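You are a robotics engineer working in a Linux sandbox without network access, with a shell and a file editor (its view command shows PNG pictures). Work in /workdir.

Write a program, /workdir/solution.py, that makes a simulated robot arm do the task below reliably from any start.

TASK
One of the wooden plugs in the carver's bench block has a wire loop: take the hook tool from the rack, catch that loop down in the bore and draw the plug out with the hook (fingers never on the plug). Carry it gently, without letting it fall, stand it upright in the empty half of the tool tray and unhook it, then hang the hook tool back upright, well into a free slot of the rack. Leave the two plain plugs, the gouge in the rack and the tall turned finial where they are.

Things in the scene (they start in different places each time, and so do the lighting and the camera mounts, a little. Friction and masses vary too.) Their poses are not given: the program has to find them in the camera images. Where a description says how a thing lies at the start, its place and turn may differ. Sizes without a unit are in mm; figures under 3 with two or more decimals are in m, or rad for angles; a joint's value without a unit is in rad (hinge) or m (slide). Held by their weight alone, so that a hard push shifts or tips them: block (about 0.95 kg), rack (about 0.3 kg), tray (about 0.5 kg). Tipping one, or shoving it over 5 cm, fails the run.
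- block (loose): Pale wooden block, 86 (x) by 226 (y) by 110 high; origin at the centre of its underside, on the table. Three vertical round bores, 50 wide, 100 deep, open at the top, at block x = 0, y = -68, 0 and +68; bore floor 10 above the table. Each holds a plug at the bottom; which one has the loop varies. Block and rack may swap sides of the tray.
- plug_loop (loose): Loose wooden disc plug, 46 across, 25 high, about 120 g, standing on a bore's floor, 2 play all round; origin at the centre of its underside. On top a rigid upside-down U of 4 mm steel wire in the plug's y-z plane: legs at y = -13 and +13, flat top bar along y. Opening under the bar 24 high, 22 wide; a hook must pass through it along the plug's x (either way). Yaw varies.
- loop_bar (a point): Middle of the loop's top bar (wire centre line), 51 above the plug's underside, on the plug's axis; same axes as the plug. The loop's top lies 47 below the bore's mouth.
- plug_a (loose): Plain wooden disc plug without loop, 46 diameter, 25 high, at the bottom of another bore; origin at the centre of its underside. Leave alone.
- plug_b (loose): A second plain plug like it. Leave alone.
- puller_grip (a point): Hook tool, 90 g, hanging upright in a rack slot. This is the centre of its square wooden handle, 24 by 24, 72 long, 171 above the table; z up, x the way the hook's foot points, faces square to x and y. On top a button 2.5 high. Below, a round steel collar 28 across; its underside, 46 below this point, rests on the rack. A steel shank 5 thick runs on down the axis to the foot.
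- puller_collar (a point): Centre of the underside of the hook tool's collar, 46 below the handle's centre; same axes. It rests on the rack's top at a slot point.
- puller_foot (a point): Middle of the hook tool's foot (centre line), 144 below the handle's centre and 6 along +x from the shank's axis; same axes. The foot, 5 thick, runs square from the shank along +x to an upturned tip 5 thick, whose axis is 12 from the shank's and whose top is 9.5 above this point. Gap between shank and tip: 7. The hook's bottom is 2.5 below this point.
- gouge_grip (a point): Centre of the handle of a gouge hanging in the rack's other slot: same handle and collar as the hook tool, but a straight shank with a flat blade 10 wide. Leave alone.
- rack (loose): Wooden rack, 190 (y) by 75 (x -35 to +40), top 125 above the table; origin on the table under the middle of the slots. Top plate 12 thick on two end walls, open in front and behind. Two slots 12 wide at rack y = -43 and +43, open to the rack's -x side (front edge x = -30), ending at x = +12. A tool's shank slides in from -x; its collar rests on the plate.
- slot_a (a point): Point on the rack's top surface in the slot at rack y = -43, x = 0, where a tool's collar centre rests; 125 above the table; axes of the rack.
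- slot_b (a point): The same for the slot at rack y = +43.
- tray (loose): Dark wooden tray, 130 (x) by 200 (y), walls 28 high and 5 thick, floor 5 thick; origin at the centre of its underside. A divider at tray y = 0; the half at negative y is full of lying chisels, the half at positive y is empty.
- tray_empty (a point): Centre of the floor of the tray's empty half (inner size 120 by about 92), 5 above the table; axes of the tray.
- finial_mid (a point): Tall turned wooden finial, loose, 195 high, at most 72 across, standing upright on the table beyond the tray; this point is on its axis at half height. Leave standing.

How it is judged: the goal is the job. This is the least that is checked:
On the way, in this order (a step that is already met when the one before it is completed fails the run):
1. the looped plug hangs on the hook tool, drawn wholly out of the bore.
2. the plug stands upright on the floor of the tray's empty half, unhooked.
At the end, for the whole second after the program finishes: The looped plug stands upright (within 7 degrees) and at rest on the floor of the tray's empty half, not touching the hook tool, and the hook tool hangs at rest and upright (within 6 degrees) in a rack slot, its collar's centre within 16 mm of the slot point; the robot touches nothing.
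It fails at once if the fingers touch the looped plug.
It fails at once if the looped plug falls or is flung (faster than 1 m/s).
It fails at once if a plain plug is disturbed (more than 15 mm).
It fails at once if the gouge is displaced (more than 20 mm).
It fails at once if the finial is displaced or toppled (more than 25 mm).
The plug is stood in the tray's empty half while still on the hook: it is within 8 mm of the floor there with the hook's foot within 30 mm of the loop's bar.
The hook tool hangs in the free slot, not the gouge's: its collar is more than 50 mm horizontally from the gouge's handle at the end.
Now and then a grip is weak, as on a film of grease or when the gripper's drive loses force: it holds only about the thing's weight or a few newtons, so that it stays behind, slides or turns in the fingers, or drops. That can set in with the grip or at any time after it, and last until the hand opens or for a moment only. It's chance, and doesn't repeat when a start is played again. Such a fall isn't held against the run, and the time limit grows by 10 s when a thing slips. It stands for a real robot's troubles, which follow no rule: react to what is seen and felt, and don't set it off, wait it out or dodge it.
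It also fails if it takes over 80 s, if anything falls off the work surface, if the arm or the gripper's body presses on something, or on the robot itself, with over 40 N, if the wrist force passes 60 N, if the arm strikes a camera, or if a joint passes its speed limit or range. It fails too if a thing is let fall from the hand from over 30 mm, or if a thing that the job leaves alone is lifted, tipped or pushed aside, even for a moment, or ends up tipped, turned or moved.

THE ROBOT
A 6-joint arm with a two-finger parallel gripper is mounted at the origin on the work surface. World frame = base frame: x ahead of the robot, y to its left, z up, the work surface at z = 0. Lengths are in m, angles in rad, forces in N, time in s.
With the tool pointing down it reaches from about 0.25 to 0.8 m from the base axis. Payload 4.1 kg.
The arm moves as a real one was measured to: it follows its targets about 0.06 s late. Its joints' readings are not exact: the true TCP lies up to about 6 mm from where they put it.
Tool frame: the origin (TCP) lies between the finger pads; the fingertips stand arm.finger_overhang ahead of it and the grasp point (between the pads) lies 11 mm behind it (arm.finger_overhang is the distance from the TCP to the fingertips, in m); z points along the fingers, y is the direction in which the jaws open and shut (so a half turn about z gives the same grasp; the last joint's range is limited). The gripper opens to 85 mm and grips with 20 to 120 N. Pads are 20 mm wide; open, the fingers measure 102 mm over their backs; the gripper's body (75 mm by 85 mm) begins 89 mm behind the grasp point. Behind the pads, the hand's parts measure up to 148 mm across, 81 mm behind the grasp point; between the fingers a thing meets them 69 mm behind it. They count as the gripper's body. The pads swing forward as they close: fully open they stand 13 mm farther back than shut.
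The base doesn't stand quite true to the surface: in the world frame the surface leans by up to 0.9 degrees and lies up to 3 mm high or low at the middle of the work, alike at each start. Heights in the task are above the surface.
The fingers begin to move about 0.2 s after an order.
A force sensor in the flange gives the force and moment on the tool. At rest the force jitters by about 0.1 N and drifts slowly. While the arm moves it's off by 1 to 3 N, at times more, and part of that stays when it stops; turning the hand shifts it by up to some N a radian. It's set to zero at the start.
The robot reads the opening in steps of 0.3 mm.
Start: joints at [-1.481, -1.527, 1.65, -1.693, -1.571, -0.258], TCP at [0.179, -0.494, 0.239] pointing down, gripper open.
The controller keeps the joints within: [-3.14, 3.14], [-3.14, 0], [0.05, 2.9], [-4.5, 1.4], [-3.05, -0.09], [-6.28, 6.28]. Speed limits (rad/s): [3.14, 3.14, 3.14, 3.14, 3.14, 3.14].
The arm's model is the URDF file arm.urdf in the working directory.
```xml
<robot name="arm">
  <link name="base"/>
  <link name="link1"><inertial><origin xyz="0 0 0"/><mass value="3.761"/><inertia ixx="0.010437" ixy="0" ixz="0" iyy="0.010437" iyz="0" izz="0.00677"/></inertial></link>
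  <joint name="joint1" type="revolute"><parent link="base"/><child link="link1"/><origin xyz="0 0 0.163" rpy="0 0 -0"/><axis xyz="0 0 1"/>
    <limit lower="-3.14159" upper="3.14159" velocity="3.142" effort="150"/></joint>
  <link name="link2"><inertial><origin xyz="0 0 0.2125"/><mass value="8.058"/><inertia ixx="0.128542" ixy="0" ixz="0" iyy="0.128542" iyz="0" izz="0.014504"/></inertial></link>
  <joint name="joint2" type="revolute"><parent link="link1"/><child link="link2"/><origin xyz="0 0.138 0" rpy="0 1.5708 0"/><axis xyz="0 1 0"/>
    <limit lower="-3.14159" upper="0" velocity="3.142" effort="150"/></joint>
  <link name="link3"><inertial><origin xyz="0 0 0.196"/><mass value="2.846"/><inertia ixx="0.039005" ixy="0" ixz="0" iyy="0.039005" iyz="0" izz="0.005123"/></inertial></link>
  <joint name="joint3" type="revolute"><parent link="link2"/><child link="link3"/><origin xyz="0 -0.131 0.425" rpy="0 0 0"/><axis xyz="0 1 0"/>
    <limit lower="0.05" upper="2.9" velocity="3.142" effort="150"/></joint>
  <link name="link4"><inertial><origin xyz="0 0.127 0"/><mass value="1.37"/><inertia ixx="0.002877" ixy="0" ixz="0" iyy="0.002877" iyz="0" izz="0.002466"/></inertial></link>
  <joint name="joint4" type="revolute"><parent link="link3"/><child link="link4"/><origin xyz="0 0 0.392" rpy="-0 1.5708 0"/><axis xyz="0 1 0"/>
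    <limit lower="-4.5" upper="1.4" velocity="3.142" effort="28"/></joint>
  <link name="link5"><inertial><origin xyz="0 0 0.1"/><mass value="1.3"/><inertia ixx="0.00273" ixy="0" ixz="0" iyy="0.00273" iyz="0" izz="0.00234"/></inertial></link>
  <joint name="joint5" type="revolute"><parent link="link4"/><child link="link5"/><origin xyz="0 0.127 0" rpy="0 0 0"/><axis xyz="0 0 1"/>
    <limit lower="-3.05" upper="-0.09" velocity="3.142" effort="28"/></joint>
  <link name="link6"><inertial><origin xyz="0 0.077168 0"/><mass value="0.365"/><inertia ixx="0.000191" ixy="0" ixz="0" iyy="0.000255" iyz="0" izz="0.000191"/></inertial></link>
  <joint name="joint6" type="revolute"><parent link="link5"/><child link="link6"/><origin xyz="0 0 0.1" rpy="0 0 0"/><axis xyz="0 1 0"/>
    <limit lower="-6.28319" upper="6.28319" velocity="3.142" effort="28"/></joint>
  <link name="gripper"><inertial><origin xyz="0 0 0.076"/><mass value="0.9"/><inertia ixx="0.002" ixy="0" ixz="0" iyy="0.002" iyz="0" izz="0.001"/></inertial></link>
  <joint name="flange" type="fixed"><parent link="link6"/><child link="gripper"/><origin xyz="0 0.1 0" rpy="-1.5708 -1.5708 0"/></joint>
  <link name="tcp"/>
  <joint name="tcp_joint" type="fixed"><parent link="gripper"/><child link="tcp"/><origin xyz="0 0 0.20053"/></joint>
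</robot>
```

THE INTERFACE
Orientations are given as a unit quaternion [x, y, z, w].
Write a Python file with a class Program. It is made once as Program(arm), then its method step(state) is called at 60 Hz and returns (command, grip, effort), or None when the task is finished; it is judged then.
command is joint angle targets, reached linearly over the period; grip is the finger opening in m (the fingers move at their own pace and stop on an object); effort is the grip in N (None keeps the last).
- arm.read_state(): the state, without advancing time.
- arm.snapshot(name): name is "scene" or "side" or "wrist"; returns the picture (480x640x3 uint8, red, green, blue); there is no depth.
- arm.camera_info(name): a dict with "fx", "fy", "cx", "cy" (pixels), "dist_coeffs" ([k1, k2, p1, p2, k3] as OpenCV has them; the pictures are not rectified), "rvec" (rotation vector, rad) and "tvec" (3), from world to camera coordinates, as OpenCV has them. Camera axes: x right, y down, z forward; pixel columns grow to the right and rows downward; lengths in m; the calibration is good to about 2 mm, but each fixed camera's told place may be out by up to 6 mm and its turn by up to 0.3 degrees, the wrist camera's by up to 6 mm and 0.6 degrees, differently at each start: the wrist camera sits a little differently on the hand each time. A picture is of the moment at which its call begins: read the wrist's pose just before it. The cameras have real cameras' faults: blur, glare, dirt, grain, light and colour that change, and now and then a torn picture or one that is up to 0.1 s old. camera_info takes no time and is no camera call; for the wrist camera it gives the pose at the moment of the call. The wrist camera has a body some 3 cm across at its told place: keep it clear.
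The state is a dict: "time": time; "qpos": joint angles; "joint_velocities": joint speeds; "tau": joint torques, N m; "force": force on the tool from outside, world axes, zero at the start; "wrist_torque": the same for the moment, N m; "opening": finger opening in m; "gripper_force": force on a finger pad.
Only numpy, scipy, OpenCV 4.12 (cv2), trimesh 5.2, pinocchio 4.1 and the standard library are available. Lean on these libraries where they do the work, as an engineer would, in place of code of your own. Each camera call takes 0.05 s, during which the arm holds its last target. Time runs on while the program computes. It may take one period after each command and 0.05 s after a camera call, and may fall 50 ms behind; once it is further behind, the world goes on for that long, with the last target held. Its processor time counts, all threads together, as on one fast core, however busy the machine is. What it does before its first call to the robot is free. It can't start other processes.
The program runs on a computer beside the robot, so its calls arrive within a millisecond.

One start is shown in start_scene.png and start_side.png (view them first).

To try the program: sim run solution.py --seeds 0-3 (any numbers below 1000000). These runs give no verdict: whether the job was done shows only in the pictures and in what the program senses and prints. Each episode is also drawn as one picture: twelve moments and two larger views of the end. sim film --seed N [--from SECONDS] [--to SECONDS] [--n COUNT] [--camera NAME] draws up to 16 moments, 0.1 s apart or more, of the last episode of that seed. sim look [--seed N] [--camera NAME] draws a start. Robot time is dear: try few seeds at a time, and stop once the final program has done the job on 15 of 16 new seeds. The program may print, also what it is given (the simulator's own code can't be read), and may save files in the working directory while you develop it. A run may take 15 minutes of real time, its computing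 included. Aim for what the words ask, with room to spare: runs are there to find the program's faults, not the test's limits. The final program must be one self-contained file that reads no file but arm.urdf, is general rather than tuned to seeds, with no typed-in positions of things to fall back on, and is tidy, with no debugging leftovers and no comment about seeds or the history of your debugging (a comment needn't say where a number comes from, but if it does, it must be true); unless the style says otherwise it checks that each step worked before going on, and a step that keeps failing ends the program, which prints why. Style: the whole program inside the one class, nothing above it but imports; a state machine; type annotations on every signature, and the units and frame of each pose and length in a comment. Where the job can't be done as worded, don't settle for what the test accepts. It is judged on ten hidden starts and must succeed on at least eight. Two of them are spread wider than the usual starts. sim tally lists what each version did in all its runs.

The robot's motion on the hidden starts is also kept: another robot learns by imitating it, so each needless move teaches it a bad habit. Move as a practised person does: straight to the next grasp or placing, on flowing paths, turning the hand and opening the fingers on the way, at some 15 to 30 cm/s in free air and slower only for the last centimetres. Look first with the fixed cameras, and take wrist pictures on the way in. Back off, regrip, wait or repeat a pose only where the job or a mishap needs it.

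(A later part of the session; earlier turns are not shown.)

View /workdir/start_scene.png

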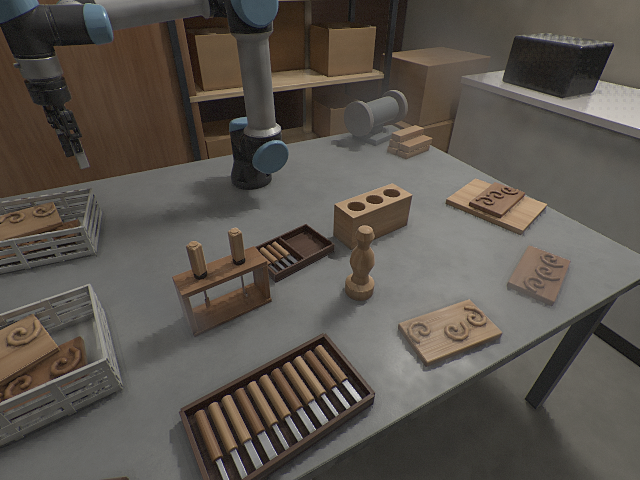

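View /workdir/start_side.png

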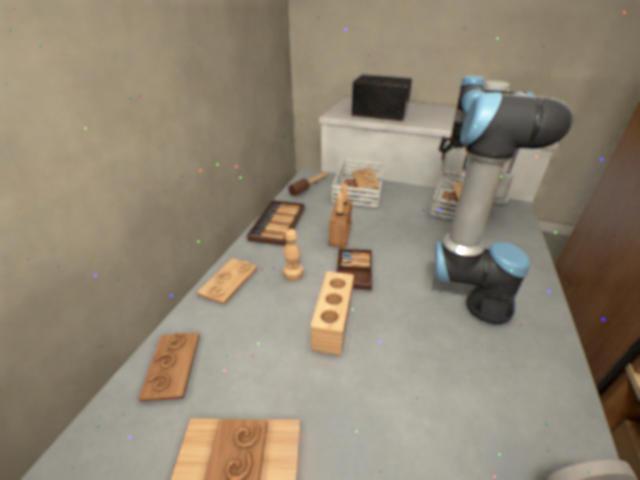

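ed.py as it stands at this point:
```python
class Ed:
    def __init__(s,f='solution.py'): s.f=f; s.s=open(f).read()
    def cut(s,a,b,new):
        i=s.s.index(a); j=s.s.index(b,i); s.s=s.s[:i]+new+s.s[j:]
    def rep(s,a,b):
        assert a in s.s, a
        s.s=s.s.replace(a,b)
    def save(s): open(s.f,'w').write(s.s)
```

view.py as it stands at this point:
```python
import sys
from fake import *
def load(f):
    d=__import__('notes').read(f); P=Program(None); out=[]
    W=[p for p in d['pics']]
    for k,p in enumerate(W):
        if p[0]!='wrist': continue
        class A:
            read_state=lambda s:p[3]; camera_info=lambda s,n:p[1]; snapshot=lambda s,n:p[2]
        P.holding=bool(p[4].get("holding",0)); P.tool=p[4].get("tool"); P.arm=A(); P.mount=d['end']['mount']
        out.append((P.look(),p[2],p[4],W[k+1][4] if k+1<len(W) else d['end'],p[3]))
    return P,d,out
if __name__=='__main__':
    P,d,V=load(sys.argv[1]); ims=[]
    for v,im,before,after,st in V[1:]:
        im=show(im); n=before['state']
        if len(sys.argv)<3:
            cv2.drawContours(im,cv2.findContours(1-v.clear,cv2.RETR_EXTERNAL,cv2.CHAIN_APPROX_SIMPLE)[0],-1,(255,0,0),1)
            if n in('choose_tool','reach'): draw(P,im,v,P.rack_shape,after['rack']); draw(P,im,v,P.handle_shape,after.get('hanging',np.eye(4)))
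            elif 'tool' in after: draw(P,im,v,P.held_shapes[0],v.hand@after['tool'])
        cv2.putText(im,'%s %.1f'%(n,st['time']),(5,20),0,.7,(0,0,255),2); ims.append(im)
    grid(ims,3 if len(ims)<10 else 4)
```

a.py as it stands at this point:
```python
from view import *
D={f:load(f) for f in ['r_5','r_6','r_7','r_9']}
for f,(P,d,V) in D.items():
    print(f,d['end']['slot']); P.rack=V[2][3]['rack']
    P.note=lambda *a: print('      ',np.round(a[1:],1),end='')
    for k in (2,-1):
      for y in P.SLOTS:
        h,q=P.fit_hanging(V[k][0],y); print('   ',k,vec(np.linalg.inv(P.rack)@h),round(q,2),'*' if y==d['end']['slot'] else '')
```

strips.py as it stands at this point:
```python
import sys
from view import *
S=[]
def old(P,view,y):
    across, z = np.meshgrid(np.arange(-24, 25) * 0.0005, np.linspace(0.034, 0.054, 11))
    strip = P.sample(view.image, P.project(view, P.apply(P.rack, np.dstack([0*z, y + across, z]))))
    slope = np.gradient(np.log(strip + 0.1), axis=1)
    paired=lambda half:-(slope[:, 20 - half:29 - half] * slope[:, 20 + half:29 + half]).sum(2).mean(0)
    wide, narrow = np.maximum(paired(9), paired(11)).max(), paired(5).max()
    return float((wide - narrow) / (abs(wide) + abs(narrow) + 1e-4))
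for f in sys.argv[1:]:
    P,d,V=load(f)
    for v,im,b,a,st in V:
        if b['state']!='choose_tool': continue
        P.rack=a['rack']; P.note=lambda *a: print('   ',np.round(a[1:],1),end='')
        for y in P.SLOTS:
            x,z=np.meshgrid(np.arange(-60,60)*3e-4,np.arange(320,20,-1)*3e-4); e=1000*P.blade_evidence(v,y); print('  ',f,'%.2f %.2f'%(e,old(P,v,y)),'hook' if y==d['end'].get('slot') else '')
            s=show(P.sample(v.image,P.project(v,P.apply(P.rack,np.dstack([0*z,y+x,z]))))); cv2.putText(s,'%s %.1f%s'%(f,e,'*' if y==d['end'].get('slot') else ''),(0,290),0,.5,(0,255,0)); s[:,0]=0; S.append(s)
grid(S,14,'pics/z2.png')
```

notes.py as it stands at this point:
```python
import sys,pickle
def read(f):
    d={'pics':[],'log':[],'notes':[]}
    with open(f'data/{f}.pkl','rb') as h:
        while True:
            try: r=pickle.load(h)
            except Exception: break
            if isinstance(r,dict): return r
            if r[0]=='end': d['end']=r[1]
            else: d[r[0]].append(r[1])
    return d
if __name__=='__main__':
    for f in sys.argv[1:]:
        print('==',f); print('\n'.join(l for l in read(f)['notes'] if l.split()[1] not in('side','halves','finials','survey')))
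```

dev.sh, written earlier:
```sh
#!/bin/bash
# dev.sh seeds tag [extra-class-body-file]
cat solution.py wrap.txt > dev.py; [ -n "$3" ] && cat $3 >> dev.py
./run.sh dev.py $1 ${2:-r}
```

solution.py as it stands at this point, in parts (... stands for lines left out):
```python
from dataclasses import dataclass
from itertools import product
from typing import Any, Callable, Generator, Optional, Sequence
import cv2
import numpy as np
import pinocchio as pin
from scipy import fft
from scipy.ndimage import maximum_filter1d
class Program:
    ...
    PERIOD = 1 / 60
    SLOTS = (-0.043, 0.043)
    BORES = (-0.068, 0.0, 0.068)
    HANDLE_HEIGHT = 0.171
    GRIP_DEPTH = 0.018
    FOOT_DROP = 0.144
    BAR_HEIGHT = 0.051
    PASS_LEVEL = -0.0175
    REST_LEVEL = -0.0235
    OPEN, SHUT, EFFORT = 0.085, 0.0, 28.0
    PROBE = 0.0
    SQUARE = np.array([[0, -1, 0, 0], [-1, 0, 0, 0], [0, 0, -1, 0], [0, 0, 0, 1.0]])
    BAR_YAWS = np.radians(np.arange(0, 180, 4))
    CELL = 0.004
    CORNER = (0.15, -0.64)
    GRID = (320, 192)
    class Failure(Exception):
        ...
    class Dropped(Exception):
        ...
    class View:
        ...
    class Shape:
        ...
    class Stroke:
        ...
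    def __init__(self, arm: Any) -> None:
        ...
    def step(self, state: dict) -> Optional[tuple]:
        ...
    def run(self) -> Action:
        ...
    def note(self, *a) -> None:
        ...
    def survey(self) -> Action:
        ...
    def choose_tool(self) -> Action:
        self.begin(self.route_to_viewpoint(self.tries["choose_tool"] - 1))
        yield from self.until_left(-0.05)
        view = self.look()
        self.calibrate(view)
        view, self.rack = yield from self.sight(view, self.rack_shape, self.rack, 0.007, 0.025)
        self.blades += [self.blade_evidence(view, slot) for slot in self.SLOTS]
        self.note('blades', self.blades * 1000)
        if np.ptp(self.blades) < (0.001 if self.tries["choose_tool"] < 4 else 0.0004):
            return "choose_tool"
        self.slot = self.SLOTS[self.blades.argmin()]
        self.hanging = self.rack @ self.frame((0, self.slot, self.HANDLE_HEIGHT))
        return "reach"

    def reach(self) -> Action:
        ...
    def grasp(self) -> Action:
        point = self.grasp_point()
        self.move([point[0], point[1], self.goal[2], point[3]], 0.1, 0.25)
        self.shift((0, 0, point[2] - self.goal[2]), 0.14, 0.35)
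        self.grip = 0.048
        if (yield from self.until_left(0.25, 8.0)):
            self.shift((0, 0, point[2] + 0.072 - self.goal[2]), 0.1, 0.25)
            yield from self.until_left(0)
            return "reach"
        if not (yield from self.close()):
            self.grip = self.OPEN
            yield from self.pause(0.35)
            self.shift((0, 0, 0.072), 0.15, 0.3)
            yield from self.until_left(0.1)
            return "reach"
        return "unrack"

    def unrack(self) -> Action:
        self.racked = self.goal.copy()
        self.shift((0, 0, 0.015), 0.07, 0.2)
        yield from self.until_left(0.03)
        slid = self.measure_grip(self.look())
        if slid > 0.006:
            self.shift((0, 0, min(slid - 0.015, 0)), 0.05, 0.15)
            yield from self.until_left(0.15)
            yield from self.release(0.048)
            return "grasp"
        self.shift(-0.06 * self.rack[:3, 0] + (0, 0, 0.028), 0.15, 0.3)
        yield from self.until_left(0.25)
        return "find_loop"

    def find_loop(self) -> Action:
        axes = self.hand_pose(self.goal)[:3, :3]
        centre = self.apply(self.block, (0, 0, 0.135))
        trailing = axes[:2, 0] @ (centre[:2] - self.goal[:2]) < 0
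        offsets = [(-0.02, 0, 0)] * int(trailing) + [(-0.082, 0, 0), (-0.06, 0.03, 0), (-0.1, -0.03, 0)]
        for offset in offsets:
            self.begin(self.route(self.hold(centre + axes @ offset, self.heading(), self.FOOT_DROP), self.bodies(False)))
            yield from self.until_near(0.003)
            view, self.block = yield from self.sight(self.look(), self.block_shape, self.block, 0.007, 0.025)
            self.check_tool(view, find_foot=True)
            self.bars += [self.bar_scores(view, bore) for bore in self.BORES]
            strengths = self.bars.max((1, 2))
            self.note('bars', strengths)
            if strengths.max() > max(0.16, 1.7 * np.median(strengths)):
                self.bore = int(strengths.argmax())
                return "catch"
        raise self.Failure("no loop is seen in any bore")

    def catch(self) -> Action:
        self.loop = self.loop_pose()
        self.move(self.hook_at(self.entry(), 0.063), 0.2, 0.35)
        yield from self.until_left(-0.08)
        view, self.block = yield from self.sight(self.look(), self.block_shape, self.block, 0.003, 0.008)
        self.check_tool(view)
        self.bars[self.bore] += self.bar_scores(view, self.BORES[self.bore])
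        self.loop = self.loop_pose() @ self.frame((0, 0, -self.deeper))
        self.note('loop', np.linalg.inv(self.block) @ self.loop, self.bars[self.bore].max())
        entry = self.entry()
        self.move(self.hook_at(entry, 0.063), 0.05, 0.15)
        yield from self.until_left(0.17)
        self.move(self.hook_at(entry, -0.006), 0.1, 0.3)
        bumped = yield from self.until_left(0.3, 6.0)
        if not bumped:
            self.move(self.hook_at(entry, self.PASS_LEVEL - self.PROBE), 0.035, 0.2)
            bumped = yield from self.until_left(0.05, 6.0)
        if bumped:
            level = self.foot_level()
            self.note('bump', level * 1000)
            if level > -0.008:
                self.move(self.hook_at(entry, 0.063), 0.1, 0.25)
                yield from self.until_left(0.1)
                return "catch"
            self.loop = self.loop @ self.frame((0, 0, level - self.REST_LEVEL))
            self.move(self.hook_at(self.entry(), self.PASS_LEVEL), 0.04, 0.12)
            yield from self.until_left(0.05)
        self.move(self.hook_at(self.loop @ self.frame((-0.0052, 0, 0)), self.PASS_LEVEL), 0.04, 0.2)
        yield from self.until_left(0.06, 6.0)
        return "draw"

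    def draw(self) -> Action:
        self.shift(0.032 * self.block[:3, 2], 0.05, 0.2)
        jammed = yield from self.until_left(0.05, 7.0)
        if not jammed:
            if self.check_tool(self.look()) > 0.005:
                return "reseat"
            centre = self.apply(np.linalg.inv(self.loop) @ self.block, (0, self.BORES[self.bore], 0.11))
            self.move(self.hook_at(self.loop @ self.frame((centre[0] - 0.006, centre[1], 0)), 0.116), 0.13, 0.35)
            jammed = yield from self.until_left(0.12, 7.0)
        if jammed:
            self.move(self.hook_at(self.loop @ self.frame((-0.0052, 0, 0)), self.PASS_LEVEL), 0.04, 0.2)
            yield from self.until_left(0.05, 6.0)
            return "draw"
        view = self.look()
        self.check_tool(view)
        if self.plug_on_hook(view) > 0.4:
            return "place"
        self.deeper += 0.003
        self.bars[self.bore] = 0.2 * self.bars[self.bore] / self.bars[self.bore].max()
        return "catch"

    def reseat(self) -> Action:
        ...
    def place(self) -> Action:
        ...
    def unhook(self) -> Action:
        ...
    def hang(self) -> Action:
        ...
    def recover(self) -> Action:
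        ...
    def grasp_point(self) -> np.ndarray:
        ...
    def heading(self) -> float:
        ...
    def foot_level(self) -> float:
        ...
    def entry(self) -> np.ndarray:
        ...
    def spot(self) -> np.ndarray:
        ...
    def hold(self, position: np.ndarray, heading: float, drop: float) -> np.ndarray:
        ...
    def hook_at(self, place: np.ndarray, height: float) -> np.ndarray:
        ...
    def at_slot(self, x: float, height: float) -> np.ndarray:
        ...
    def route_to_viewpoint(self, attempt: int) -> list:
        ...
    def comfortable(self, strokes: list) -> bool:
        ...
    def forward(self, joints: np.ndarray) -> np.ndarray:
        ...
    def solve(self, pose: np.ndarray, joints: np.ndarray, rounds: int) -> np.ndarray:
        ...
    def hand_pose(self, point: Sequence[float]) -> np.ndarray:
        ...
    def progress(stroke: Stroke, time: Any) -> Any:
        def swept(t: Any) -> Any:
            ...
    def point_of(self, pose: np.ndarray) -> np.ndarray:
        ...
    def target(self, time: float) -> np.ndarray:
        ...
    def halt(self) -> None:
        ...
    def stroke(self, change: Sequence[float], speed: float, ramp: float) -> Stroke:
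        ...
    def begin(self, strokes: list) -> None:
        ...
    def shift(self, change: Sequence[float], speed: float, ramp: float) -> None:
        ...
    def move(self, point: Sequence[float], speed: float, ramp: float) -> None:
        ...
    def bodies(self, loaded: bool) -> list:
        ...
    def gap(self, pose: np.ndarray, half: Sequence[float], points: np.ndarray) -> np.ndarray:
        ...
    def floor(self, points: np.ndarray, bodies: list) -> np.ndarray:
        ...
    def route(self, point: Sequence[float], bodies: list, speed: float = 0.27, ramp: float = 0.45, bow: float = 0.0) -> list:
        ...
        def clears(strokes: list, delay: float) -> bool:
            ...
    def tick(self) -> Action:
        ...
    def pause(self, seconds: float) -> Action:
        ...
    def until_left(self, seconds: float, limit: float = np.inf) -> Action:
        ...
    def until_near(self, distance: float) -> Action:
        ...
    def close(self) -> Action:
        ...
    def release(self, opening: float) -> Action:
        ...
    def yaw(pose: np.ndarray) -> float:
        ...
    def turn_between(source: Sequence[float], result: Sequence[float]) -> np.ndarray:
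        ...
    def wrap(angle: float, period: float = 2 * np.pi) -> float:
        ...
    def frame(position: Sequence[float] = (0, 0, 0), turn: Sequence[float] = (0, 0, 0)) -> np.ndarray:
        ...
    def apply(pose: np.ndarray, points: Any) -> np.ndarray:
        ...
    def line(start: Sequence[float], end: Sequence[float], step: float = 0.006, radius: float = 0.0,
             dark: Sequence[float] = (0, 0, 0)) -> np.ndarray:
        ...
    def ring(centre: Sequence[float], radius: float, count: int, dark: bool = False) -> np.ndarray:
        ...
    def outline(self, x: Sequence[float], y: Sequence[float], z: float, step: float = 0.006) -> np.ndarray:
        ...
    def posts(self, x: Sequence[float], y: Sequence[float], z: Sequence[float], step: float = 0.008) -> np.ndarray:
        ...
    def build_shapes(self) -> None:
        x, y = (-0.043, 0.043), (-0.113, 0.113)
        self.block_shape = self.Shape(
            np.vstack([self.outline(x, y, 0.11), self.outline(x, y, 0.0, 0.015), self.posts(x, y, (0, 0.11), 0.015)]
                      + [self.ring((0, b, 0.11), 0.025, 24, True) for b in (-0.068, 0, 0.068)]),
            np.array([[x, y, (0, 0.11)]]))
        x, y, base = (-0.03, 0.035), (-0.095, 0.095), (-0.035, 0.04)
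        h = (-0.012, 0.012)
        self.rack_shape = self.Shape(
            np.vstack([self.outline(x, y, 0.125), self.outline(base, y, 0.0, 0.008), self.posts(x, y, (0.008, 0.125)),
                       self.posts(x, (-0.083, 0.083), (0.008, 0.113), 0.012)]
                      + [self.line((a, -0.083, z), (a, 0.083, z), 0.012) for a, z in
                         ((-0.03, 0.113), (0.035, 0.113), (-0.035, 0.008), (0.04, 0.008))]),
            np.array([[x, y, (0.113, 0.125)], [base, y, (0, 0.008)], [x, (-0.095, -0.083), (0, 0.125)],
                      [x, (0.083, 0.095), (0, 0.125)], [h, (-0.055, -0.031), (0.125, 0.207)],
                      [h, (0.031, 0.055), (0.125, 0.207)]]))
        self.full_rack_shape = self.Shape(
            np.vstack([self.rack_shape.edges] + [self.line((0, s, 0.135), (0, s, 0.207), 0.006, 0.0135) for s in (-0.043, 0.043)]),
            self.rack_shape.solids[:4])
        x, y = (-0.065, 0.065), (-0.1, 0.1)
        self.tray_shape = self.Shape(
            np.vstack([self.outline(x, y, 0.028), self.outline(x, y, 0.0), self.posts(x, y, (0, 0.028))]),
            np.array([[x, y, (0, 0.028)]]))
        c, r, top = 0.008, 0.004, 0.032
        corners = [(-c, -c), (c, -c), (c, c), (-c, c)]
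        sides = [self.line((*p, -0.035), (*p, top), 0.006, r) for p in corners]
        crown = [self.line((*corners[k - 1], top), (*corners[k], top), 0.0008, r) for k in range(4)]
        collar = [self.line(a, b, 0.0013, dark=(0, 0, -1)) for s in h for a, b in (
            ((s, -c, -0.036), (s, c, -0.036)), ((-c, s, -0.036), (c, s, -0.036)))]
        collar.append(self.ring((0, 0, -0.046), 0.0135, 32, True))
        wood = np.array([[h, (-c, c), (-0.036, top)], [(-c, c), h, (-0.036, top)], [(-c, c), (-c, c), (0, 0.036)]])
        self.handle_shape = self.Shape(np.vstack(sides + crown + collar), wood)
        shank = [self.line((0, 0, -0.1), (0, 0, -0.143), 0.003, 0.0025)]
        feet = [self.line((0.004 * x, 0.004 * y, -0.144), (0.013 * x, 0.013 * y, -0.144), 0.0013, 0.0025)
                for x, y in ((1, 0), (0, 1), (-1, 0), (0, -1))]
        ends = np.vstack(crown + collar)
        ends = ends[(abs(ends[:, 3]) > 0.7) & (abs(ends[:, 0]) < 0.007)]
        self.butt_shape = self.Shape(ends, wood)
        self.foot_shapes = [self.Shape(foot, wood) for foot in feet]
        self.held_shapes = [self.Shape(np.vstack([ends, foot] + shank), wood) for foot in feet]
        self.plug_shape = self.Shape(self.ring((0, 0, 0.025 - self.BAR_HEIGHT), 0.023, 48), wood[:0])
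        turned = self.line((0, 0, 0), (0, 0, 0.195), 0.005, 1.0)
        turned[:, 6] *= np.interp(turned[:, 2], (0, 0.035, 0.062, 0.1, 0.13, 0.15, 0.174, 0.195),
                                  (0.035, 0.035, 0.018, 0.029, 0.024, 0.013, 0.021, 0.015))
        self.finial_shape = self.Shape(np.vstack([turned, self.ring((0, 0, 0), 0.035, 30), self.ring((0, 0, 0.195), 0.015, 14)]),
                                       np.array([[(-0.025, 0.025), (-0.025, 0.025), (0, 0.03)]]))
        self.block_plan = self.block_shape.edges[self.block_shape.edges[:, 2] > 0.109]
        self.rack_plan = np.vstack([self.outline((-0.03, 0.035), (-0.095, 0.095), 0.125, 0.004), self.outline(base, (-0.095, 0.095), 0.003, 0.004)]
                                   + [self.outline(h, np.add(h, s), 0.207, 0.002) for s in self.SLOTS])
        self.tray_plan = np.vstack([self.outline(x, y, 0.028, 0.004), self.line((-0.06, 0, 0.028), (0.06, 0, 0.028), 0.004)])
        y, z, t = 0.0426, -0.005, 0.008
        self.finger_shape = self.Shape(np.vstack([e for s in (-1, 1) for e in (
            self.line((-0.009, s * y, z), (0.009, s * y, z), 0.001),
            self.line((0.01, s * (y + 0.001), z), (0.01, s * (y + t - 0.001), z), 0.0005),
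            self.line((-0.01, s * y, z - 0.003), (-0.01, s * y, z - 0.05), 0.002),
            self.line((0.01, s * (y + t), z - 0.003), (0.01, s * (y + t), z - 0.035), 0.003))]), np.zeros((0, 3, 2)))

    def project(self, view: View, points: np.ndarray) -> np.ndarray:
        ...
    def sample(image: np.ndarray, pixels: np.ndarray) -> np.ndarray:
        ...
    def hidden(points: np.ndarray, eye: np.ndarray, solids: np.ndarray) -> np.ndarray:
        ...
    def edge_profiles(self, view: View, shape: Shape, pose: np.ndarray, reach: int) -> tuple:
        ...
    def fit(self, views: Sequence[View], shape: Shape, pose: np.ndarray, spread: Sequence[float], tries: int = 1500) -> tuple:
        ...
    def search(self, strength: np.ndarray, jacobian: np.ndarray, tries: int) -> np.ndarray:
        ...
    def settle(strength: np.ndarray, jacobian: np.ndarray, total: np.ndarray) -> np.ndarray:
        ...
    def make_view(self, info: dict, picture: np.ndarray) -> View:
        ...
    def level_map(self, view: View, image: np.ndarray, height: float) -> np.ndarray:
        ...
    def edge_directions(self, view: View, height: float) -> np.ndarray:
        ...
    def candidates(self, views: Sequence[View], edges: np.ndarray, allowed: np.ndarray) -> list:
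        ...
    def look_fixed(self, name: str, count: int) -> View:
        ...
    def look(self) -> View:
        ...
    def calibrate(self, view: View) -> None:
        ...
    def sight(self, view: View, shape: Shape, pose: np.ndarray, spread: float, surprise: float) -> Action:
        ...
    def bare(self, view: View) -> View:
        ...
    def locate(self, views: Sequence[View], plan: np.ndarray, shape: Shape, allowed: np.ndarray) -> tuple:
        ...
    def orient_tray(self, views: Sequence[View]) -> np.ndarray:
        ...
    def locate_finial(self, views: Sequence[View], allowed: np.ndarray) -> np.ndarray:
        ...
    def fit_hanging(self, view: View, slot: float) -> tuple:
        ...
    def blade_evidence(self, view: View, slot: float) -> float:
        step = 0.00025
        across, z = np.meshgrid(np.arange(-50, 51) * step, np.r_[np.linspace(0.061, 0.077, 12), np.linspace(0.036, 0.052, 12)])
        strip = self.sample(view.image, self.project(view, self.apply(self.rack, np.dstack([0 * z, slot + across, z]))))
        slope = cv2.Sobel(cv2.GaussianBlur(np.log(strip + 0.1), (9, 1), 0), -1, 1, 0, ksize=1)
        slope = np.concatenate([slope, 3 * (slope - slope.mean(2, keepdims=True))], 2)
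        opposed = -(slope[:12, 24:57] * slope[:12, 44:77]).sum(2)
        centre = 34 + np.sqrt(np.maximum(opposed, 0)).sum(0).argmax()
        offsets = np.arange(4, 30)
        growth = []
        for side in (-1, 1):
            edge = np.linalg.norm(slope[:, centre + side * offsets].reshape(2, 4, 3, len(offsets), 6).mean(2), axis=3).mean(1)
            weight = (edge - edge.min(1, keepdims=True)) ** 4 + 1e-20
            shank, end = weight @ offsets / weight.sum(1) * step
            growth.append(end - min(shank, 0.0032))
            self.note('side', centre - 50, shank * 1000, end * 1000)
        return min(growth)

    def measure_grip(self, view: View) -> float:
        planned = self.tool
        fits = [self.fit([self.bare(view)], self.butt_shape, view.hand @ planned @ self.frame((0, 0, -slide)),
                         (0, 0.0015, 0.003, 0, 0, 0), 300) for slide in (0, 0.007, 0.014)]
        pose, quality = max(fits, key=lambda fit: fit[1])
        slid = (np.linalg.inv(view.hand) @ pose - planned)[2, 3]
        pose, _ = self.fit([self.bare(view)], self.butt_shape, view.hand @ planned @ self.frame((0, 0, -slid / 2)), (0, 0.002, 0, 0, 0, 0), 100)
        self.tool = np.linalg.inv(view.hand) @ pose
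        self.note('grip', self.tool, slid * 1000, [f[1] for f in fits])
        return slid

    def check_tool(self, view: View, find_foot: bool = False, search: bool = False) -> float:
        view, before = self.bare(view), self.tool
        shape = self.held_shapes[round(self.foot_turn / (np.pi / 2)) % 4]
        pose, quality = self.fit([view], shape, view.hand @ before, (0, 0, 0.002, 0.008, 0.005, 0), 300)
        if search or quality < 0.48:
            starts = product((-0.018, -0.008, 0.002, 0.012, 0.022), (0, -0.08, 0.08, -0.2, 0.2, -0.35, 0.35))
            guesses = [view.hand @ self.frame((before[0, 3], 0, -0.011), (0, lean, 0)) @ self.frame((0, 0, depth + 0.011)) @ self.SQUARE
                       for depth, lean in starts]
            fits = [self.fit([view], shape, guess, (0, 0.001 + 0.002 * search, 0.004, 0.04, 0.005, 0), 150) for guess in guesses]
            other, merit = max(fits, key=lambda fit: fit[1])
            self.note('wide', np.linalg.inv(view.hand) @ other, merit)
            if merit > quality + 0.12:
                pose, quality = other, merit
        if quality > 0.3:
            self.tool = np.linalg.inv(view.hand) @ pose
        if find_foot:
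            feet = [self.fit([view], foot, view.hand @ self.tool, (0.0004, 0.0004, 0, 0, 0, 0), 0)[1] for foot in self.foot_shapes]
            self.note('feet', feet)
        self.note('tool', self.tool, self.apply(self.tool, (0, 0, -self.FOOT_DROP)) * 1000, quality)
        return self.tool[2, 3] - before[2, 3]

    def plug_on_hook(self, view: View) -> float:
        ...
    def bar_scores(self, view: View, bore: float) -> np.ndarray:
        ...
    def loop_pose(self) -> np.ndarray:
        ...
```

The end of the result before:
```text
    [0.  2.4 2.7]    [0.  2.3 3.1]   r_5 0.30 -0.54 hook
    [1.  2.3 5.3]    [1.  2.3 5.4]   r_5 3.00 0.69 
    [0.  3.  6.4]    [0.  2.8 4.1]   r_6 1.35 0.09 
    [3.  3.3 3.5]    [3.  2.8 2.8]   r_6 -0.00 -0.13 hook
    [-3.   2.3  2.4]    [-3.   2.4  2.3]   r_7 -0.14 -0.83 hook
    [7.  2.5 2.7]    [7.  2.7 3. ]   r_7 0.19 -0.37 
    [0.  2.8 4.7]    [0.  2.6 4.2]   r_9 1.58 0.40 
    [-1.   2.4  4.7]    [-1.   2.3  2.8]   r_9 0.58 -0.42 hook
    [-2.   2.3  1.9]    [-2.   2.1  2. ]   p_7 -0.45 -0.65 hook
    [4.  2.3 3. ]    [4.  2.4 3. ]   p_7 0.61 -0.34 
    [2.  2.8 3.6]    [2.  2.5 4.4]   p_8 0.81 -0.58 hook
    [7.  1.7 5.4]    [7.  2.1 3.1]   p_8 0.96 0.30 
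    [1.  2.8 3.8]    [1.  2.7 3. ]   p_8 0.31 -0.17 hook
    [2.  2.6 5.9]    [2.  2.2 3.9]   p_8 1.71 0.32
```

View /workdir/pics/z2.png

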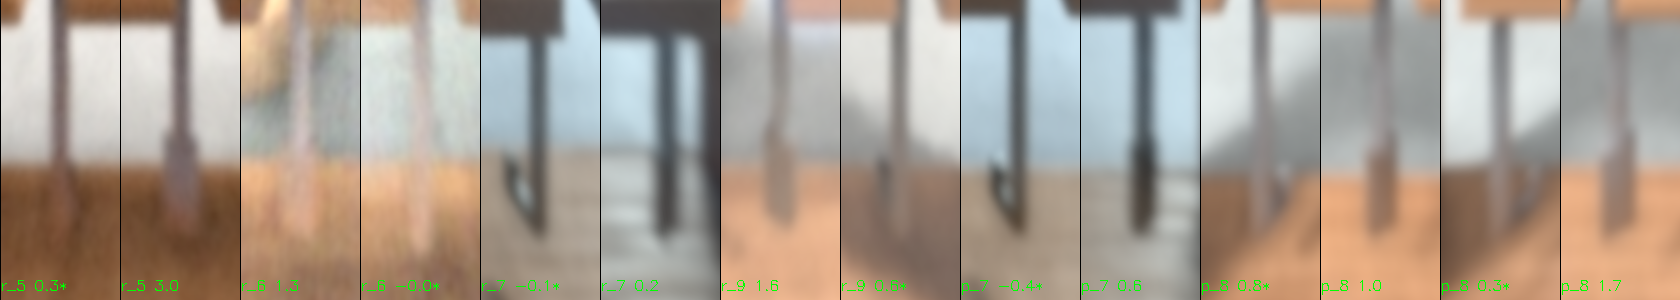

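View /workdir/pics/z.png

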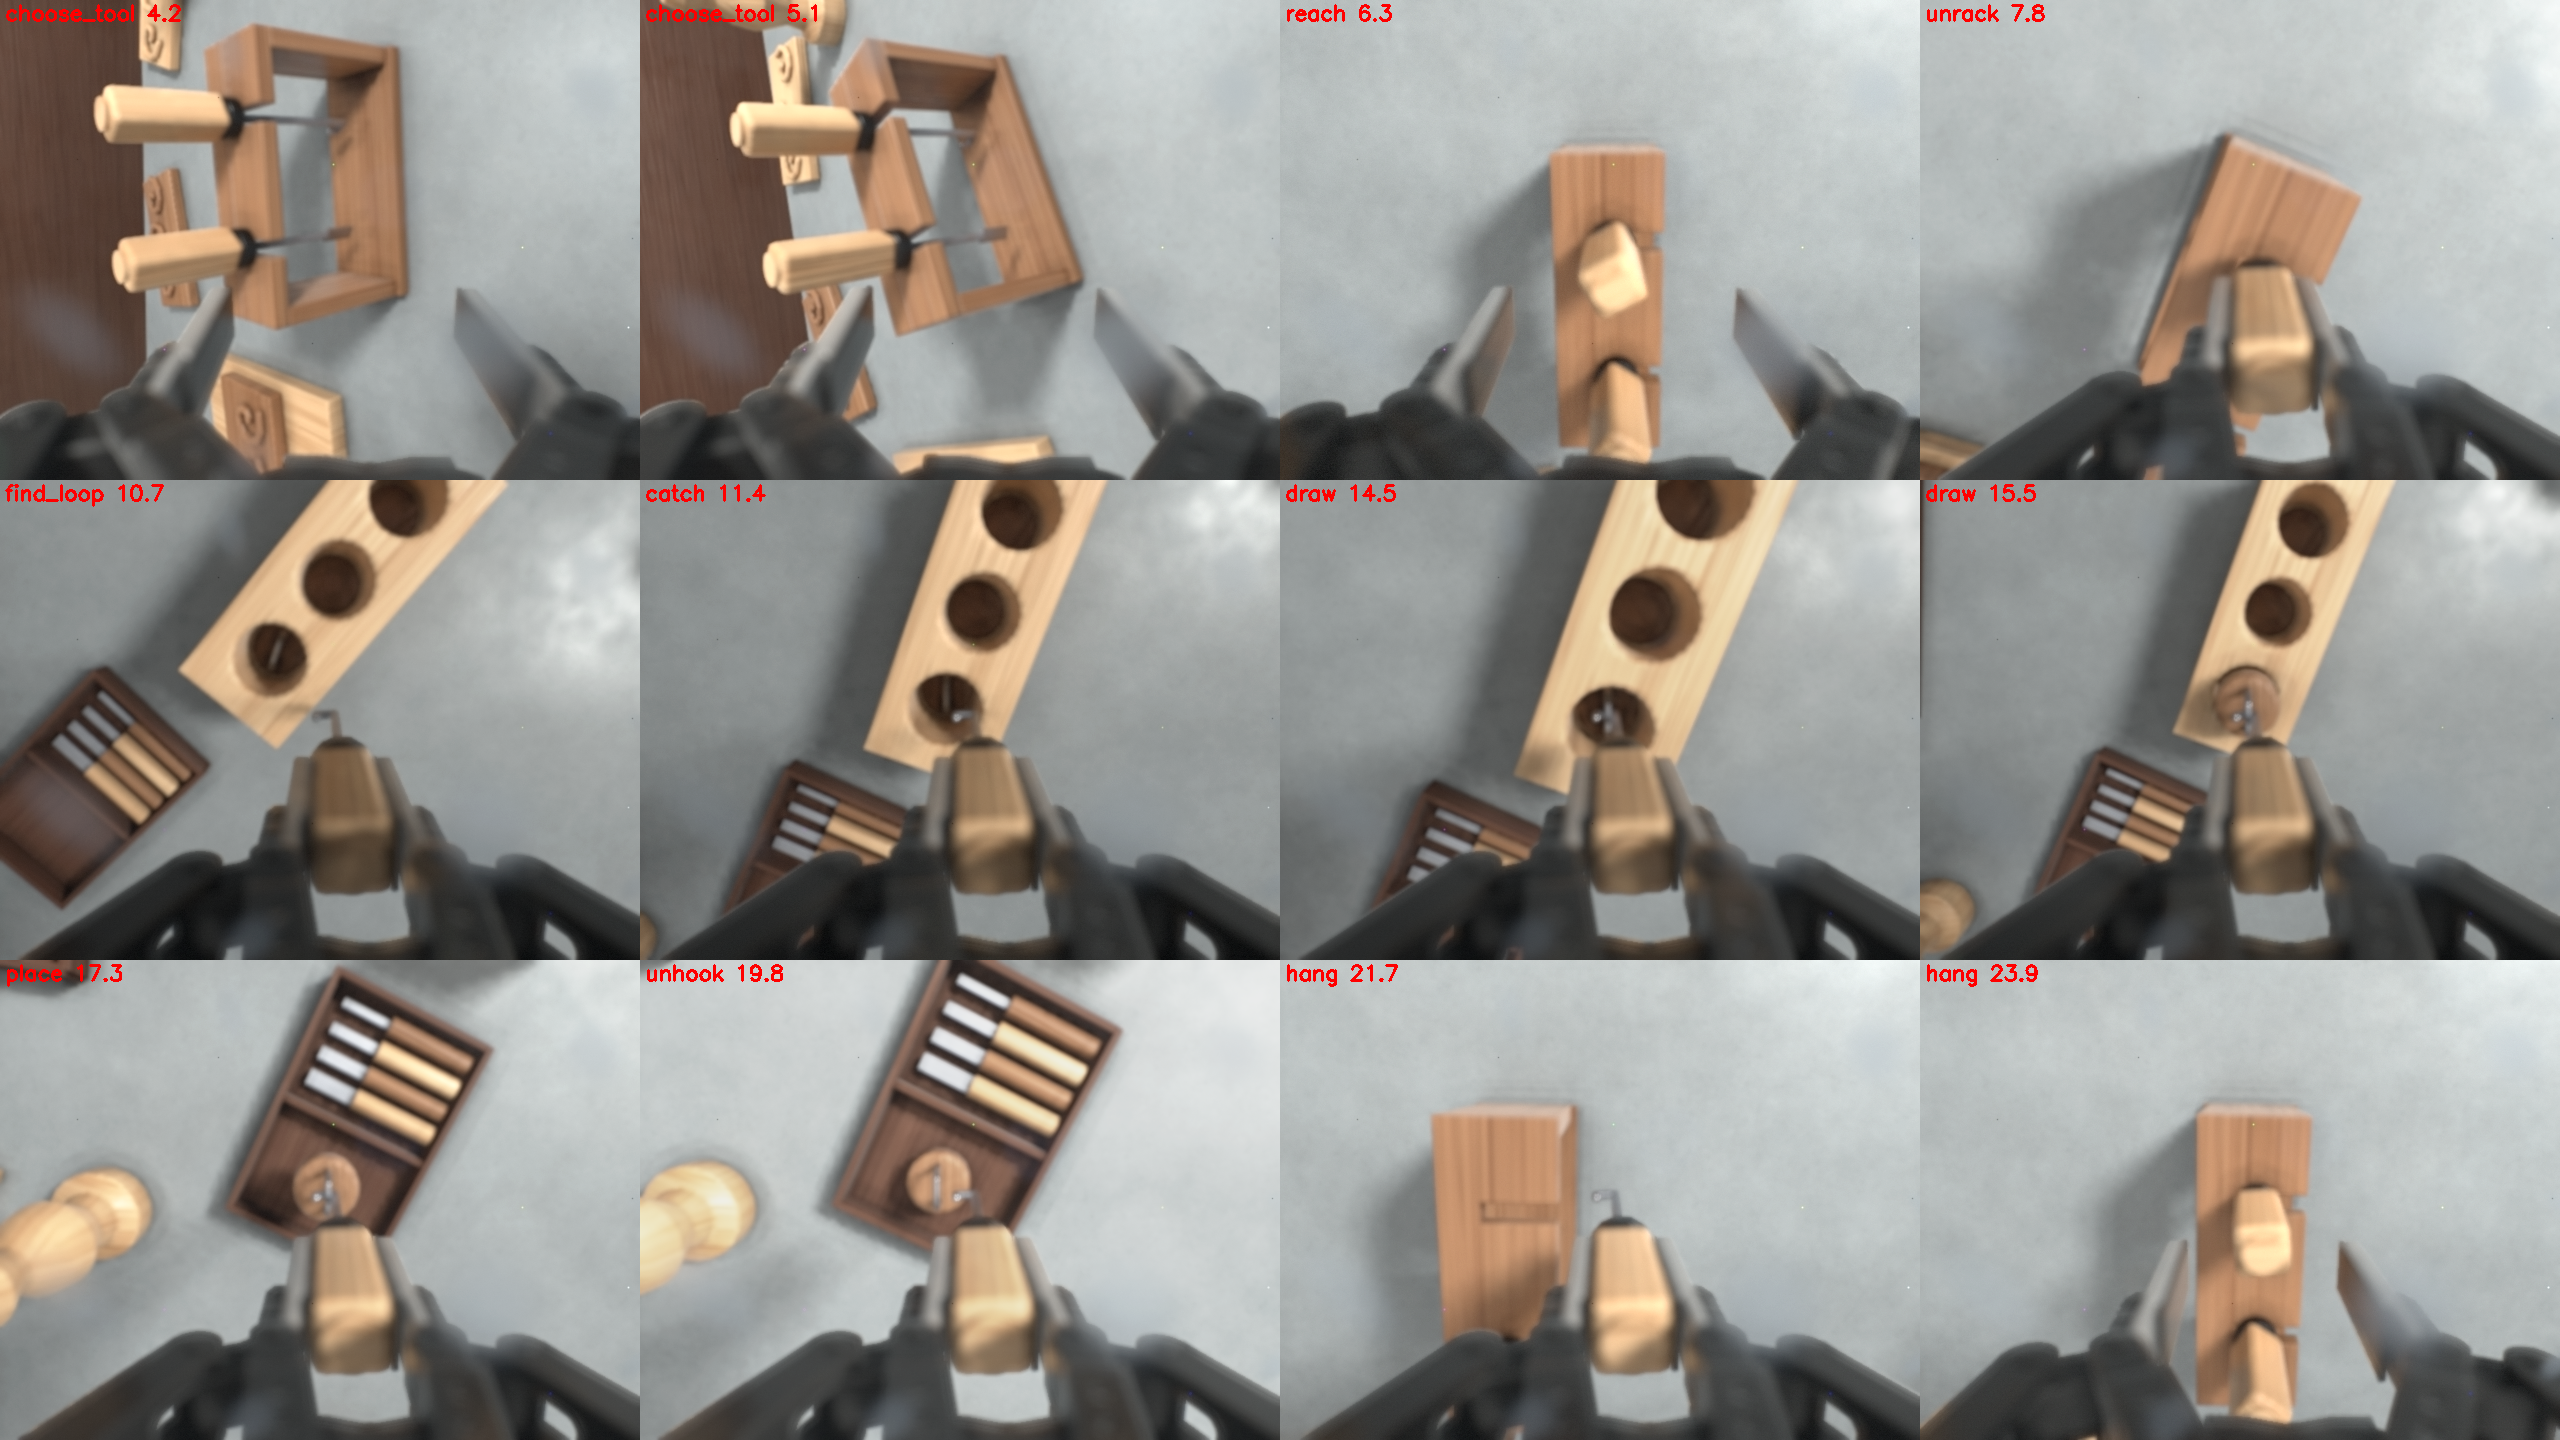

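```bash
cd /workdir; python3 - <<'E'
from ed import Ed
e=Ed()
e.rep("""            self.note('side', centre - 50, shank * 1000, end * 1000)
        return min(growth)
""","""        pairs = [-(slope[12:, 34 - k:67 - k, :3] * slope[12:, 34 + k:67 + k, :3]).sum(2).mean(0) for k in (10, 18, 22)]
        narrow, wide = (p[max(centre - 40, 0):centre - 27].max() for p in (pairs[0], np.maximum(*pairs[1:])))
        self.note('side', min(growth) * 1000, (wide - narrow) / (abs(wide) + abs(narrow) + 1e-4))
        return min(growth) + 0.002 * (wide - narrow) / (abs(wide) + abs(narrow) + 1e-4)
""")
e.rep("(0.001 if self.tries","(0.0012 if self.tries")
e.cut("    def measure_grip","    def check_tool",'''    def measure_grip(self) -> None:
        view = self.bare(self.look())
        pose, quality = self.fit([view], self.butt_shape, view.hand @ self.tool, (0, 0.002, 0, 0, 0, 0), 200)
        if quality > 0.35:
            self.tool = np.linalg.inv(view.hand) @ pose
        self.note('grip', self.tool, quality)

    def slide_in_rack(self, view: View) -> float:
        fits = [self.fit([self.bare(view)], self.butt_shape, view.hand @ self.tool @ self.frame((0, 0, -slide)),
                         (0, 0, 0.003, 0, 0, 0), 100) for slide in (0, 0.007, 0.014)]
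        pose, _ = max(fits, key=lambda fit: fit[1])
        self.note('slide', (np.linalg.inv(view.hand) @ pose - self.tool)[2, 3] * 1000, [f[1] for f in fits])
        return (np.linalg.inv(view.hand) @ pose - self.tool)[2, 3]

    def foot_evidence(self, view: View) -> np.ndarray:
        across, along = np.meshgrid(np.arange(-16, 17) * 0.0005, np.linspace(0.006, 0.013, 8))
        evidence = np.zeros(4)
        for quarter in (0, 2, 3):
            points = self.apply(view.hand @ self.tool @ self.frame(turn=(0, 0, quarter * np.pi / 2)),
                                np.dstack([along, across, np.full_like(along, -self.FOOT_DROP)]))
            strip = np.log(self.sample(view.image, self.project(view, points)) + 0.1)
            ridge = ((strip[:, 12:-12] - strip[:, 2:-22]) * (strip[:, 12:-12] - strip[:, 22:-2])).sum(2)
            evidence[quarter] = np.sqrt(np.maximum(ridge, 0)).mean(0).max()
        return evidence

''')
e.rep("""        self.racked = self.goal.copy()
""","""        self.measure_grip()
""")
e.rep("slid = self.measure_grip(self.look())\n        if slid > 0.006:","slid = self.slide_in_rack(self.look())\n        if slid > 0.004:")
e.rep("""        if find_foot:
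            feet = [self.fit([view], foot, view.hand @ self.tool, (0.0004, 0.0004, 0, 0, 0, 0), 0)[1] for foot in self.foot_shapes]
            self.note('feet', feet)
""","")
e.rep("find_foot: bool = False, ","")
e.rep("self.check_tool(view, find_foot=True)","self.check_tool(view)\n            self.note('feet', self.foot_evidence(view))")
e.rep("        self.foot_shapes = [self.Shape(foot, wood) for foot in feet]\n","")
e.rep("""        if self.plug_on_hook(view) > 0.4:
            return "place"
""","""        left = self.bar_scores(view, self.BORES[self.bore]).max()
        self.note('left', left)
        if left < max(0.3 * self.bars[self.bore].max(), 0.16) or self.plug_on_hook(view) > 0.55:
            return "place"
""")
e.save()
E
cat > a.py <<'E'
from view import *
for f in ['r_5','r_6','r_7','r_9','p_7','p_8']:
    P,d,V=load(f); print(f)
    for v,im,b,a,st in V:
        if 'tool' not in b: continue
        P.tool=a['tool']; P.block=a['block']; n=b['state']
        if n in('find_loop','catch','hang'): print('  ',n,P.foot_evidence(v).round(2))
        if n in('draw','catch'): print('      ',n,[P.bar_scores(v,y).max().round(2) for y in P.BORES])
E
python3 a.py; python3 strips.py r_5 r_6 r_7 r_9 p_7 p_8
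```

```text
r_5
   find_loop [0.6  0.   0.03 0.02]
   catch [2.06 0.   0.04 0.  ]
       catch [np.float64(0.03), np.float64(0.03), np.float64(0.43)]
       draw [np.float64(0.02), np.float64(0.05), np.float64(-0.01)]
   hang [0.52 0.   0.03 0.  ]
   hang [0.02 0.   0.09 0.18]
r_6
   find_loop [0.23 0.   0.02 0.17]
   catch [0.47 0.   0.1  0.28]
       catch [np.float64(0.03), np.float64(-0.05), np.float64(0.11)]
       draw [np.float64(-0.02), np.float64(-0.0), np.float64(0.02)]
   hang [0.04 0.   0.01 0.  ]
   hang [0.01 0.   0.   0.15]
r_7
   find_loop [0.58 0.   0.01 0.02]
   catch [0.62 0.   0.33 0.  ]
       catch [np.float64(0.07), np.float64(0.37), np.float64(-0.04)]
       draw [np.float64(0.03), np.float64(0.13), np.float64(0.01)]
   hang [0.35 0.   0.01 0.  ]
   hang [0.06 0.   0.05 0.1 ]
r_9
   find_loop [0.43 0.   0.04 0.04]
   catch [1.03 0.   0.14 0.  ]
       catch [np.float64(0.28), np.float64(0.12), np.float64(0.0)]
       draw [np.float64(0.17), np.float64(0.14), np.float64(-0.01)]
   hang [0.27 0.   0.01 0.02]
   hang [0.02 0.   0.02 0.16]
p_7
   find_loop [0.   0.   0.06 0.04]
   catch [0.59 0.   0.18 0.  ]
       catch [np.float64(0.06), np.float64(0.39), np.float64(-0.05)]
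       draw [np.float64(0.06), np.float64(0.22), np.float64(0.0)]
       draw [np.float64(0.06), np.float64(0.16), np.float64(0.0)]
   catch [0.57 0.   0.26 0.  ]
       catch [np.float64(0.08), np.float64(0.4), np.float64(-0.04)]
       draw [np.float64(0.04), np.float64(0.19), np.float64(0.0)]
       draw [np.float64(0.09), np.float64(0.08), np.float64(-0.05)]
   catch [0.33 0.   0.13 0.91]
       catch [np.float64(0.07), np.float64(0.08), np.float64(-0.04)]
       draw [np.float64(-0.01), np.float64(0.14), np.float64(0.01)]
       draw [np.float64(0.02), np.float64(0.01), np.float64(0.02)]
   hang [0.2  0.   0.01 0.01]
   hang [0.04 0.   0.14 0.01]
p_8
   find_loop [0.54 0.   0.01 0.01]
   catch [1.16 0.   0.09 0.  ]
       catch [np.float64(0.08), np.float64(0.06), np.float64(0.35)]
       draw [np.float64(0.12), np.float64(0.08), np.float64(0.25)]
       draw [np.float64(0.1), np.float64(0.06), np.float64(0.16)]
   hang [0.1  0.   0.01 0.  ]
   hang [0.08 0.   0.06 0.11]
    [ 0.3 -0.5]   r_5 -0.68 -0.54 hook
    [3.  0.8]   r_5 4.54 0.69 
    [1.3 0.1]   r_6 1.65 0.09 
    [-0.  -0.4]   r_6 -0.86 -0.13 hook
    [-0.1 -0.8]   r_7 -1.77 -0.83 hook
    [ 0.2 -0.3]   r_7 -0.50 -0.37 
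    [1.6 0.5]   r_9 2.51 0.40 
    [ 0.6 -0. ]   r_9 0.56 -0.42 hook
    [-0.4 -0.7]   p_7 -1.80 -0.65 hook
    [ 0.6 -0.3]   p_7 -0.02 -0.34 
    [ 0.8 -0.7]   p_8 -0.54 -0.58 hook
    [1.  0.3]   p_8 1.57 0.30 
    [ 0.3 -0.1]   p_8 0.17 -0.17 hook
    [1.7 0.4]   p_8 2.46 0.32
```

```bash
cd /workdir; python3 - <<'E'
from ed import Ed
e=Ed()
e.cut("        left = self.bar_scores","        self.deeper +=",'''        left = self.bar_scores(view, self.BORES[self.bore]).flat[self.bars[self.bore].argmax()]
        self.note('left', left, self.bars[self.bore].max())
        if left < max(0.28 * self.bars[self.bore].max(), 0.12) or self.plug_on_hook(view) > 0.55:
            return "place"
''')
e.rep("self.note('feet', self.foot_evidence(view))","self.feet += self.foot_evidence(view)")
e.rep("""        self.check_tool(view)
        self.bars[self.bore] +=""","""        self.check_tool(view)
        self.feet += self.foot_evidence(view)
        self.note('feet', self.feet)
        if self.foot_turn != self.feet.argmax() * np.pi / 2:
            self.foot_turn = self.feet.argmax() * np.pi / 2
            return "catch"
        self.bars[self.bore] +=""")
e.rep("""        point = self.grasp_point()
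        self.move([point[0]""","""        point = self.grasp_point()
        turn = self.wrap(self.yaw(self.hanging) - self.yaw(self.rack), np.pi / 2)
        self.feet, self.foot_turn = np.array([0.3, 0.5 * (turn < -0.55), 0, 0.2 * (turn > 0.55)]), 0.0
        self.move([point[0]""")
e.rep("""        self.plug_on_hook(view)
        self.loop = self.spot()""","""        if self.plug_on_hook(view) < 0.35:
            self.bars[:] = 0
            return "find_loop"
        self.loop = self.spot()""")
e.save()
E
cat > summ.py <<'E'
import sys,re
from notes import read
import numpy as np
for f in sys.argv[1:]:
    d=read(f); N=d['notes']; print('==',f,' '.join(l.split()[1] for l in N if len(l.split())==2),N[-1].split()[0])
    g=lambda k:[l.split(' ',2)[2] for l in N if l.split()[1]==k and len(l.split())>2]
    print('   blades',g('blades'),'bars',g('bars'),'feet',g('feet'),'left',g('left'),'slide',[s.split()[0] for s in g('slide')],'grip',g('grip')[::2])
    print('   q',[s.split()[-1] for s in g('sight')],'fingers',[s.split()[-1] for s in g('fingers')],'hooked',[s.split()[-1] for s in g('hooked')],'plug',[s.split()[-1] for s in g('plug')],'hanging',g('hanging'))
    print('   tool',[(s.split(', ')[2],s.split()[-1]) for s in g('tool')],'wide',len(g('wide')),'felt',g('felt'),g('bump'),'minF',min([l[0]['gripper_force'] for l in d['log'] if l[3] in('unrack','find_loop','catch','draw','place','unhook')]+[99]))
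E
./dev.sh 0-3; python3 summ.py r_0 r_1 r_2 r_3
```

```text
seed 0: ran (25.61 s, 0.39 s of it while the program computed)
  peaks (forces smoothed over 0.04 s; joint_speed as a share of its limit): {'wrist_N': 3.09, 'joint_speed': 0.46}
  printed:
seed 1: ran (22.99 s, 0.38 s of it while the program computed)
  peaks (forces smoothed over 0.04 s; joint_speed as a share of its limit): {'wrist_N': 3.23, 'joint_speed': 0.63}
  printed:
seed 2: ran (25.57 s, 0.64 s of it while the program computed)
  peaks (forces smoothed over 0.04 s; joint_speed as a share of its limit): {'wrist_N': 5.78, 'joint_speed': 0.63}
  printed:
seed 3: ran (25.07 s, 0.51 s of it while the program computed)
  peaks (forces smoothed over 0.04 s; joint_speed as a share of its limit): {'wrist_N': 8.11, 'joint_speed': 0.63}
  printed:
seed 0 drawn, picture: /workdir/pics/film_28_0.png
seed 1 drawn, picture: /workdir/pics/film_28_1.png
seed 2 drawn, picture: /workdir/pics/film_28_2.png
seed 3 drawn, picture: /workdir/pics/film_28_3.png
4 run
== r_0 survey choose_tool reach grasp unrack find_loop catch draw place unhook hang END 24.26
   blades ['[1.92, 3.31]'] bars ['[0.41, 0.02, 0.03]'] feet ['[2.41, 0.0, 0.06, 0.45]'] left ['-0.14 0.82'] slide ['0.36'] grip ['23.67 28.25']
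   q ['0.61', '0.67', '0.65', '0.69', '0.70'] fingers ['0.60', '0.73'] hooked ['0.60', '0.30'] plug ['0.65'] hanging ['[-0.1, -43.1, 170.9, 0.0, 0.0, -31.1] 0.47', '[0.5, -43.6, 171.0, 0.0, 0.0, -21.4] 0.50']
   tool [('-17.5', '0.70'), ('-17.5', '0.65'), ('-17.7', '0.61'), ('-17.6', '0.54'), ('-17.7', '0.52'), ('-17.7', '0.60'), ('-17.6', '0.69')] wide 0 felt [] [] minF 27.91674792766571
== r_1 survey choose_tool reach grasp unrack find_loop catch draw place unhook hang END 21.64
   blades ['[3.46, -1.17]'] bars ['[0.04, 0.01, 0.33]'] feet ['[1.98, 0.0, 0.14, 0.01]'] left ['-0.04 0.77'] slide ['0.15'] grip ['23.40 29.01']
   q ['0.71', '0.73', '0.76', '0.72', '0.69'] fingers ['0.78', '0.62'] hooked ['0.74', '0.41'] plug ['0.69'] hanging ['[-1.0, 42.6, 171.0, 0.0, 0.0, 16.6] 0.55', '[0.5, 42.4, 170.8, 0.0, -0.0, 19.7] 0.57']
   tool [('-18.3', '0.65'), ('-18.3', '0.54'), ('-18.3', '0.55'), ('-18.3', '0.57'), ('-18.4', '0.66'), ('-18.2', '0.69'), ('-18.5', '0.52')] wide 0 felt [] [] minF 28.629895448684692
== r_2 survey choose_tool reach grasp unrack find_loop catch draw place unhook hang END 24.23
   blades ['[3.87, -0.1]'] bars ['[0.0, 0.01, 0.19]'] feet ['[1.2, 0.0, 0.06, 0.21]'] left ['-0.14 0.54'] slide ['-0.89'] grip ['23.40 28.73']
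   q ['0.60', '0.68', '0.65', '0.66', '0.61'] fingers ['0.63', '0.67'] hooked ['0.59', '0.30'] plug ['0.74'] hanging ['[0.5, 43.4, 171.0, 0.0, 0.0, -9.3] 0.37', '[0.5, 42.9, 170.9, 0.0, -0.0, -20.9] 0.37']
   tool [('-18.9', '0.64'), ('-18.9', '0.50'), ('-19.0', '0.50'), ('-18.7', '0.49'), ('-18.9', '0.44'), ('-18.7', '0.43'), ('-19.0', '0.62')] wide 2 felt [] [] minF 28.299966752529144
== r_3 survey choose_tool reach grasp unrack find_loop catch draw place unhook hang END 23.73
   blades ['[-0.3, 4.11]'] bars ['[0.03, 0.05, 0.0]', '[0.08, 0.02, 0.34]'] feet ['[2.33, 0.5, 0.04, 0.02]'] left ['-0.14 0.75'] slide ['0.05'] grip ['23.40 29.54']
   q ['0.70', '0.63', '0.73', '0.71', '0.71', '0.73'] fingers ['0.69', '0.71'] hooked ['0.37', '0.28'] plug ['0.71'] hanging ['[1.4, -43.2, 170.9, 0.0, 0.0, -34.6] 0.48', '[1.0, -43.6, 170.9, 0.0, 0.0, -20.5] 0.39']
   tool [('-19.0', '0.62'), ('-18.7', '0.48'), ('-19.0', '0.48'), ('-19.2', '0.58'), ('-19.3', '0.58'), ('-19.3', '0.69'), ('-19.1', '0.57'), ('-19.4', '0.42')] wide 2 felt [] [] minF 29.128202497959137
```

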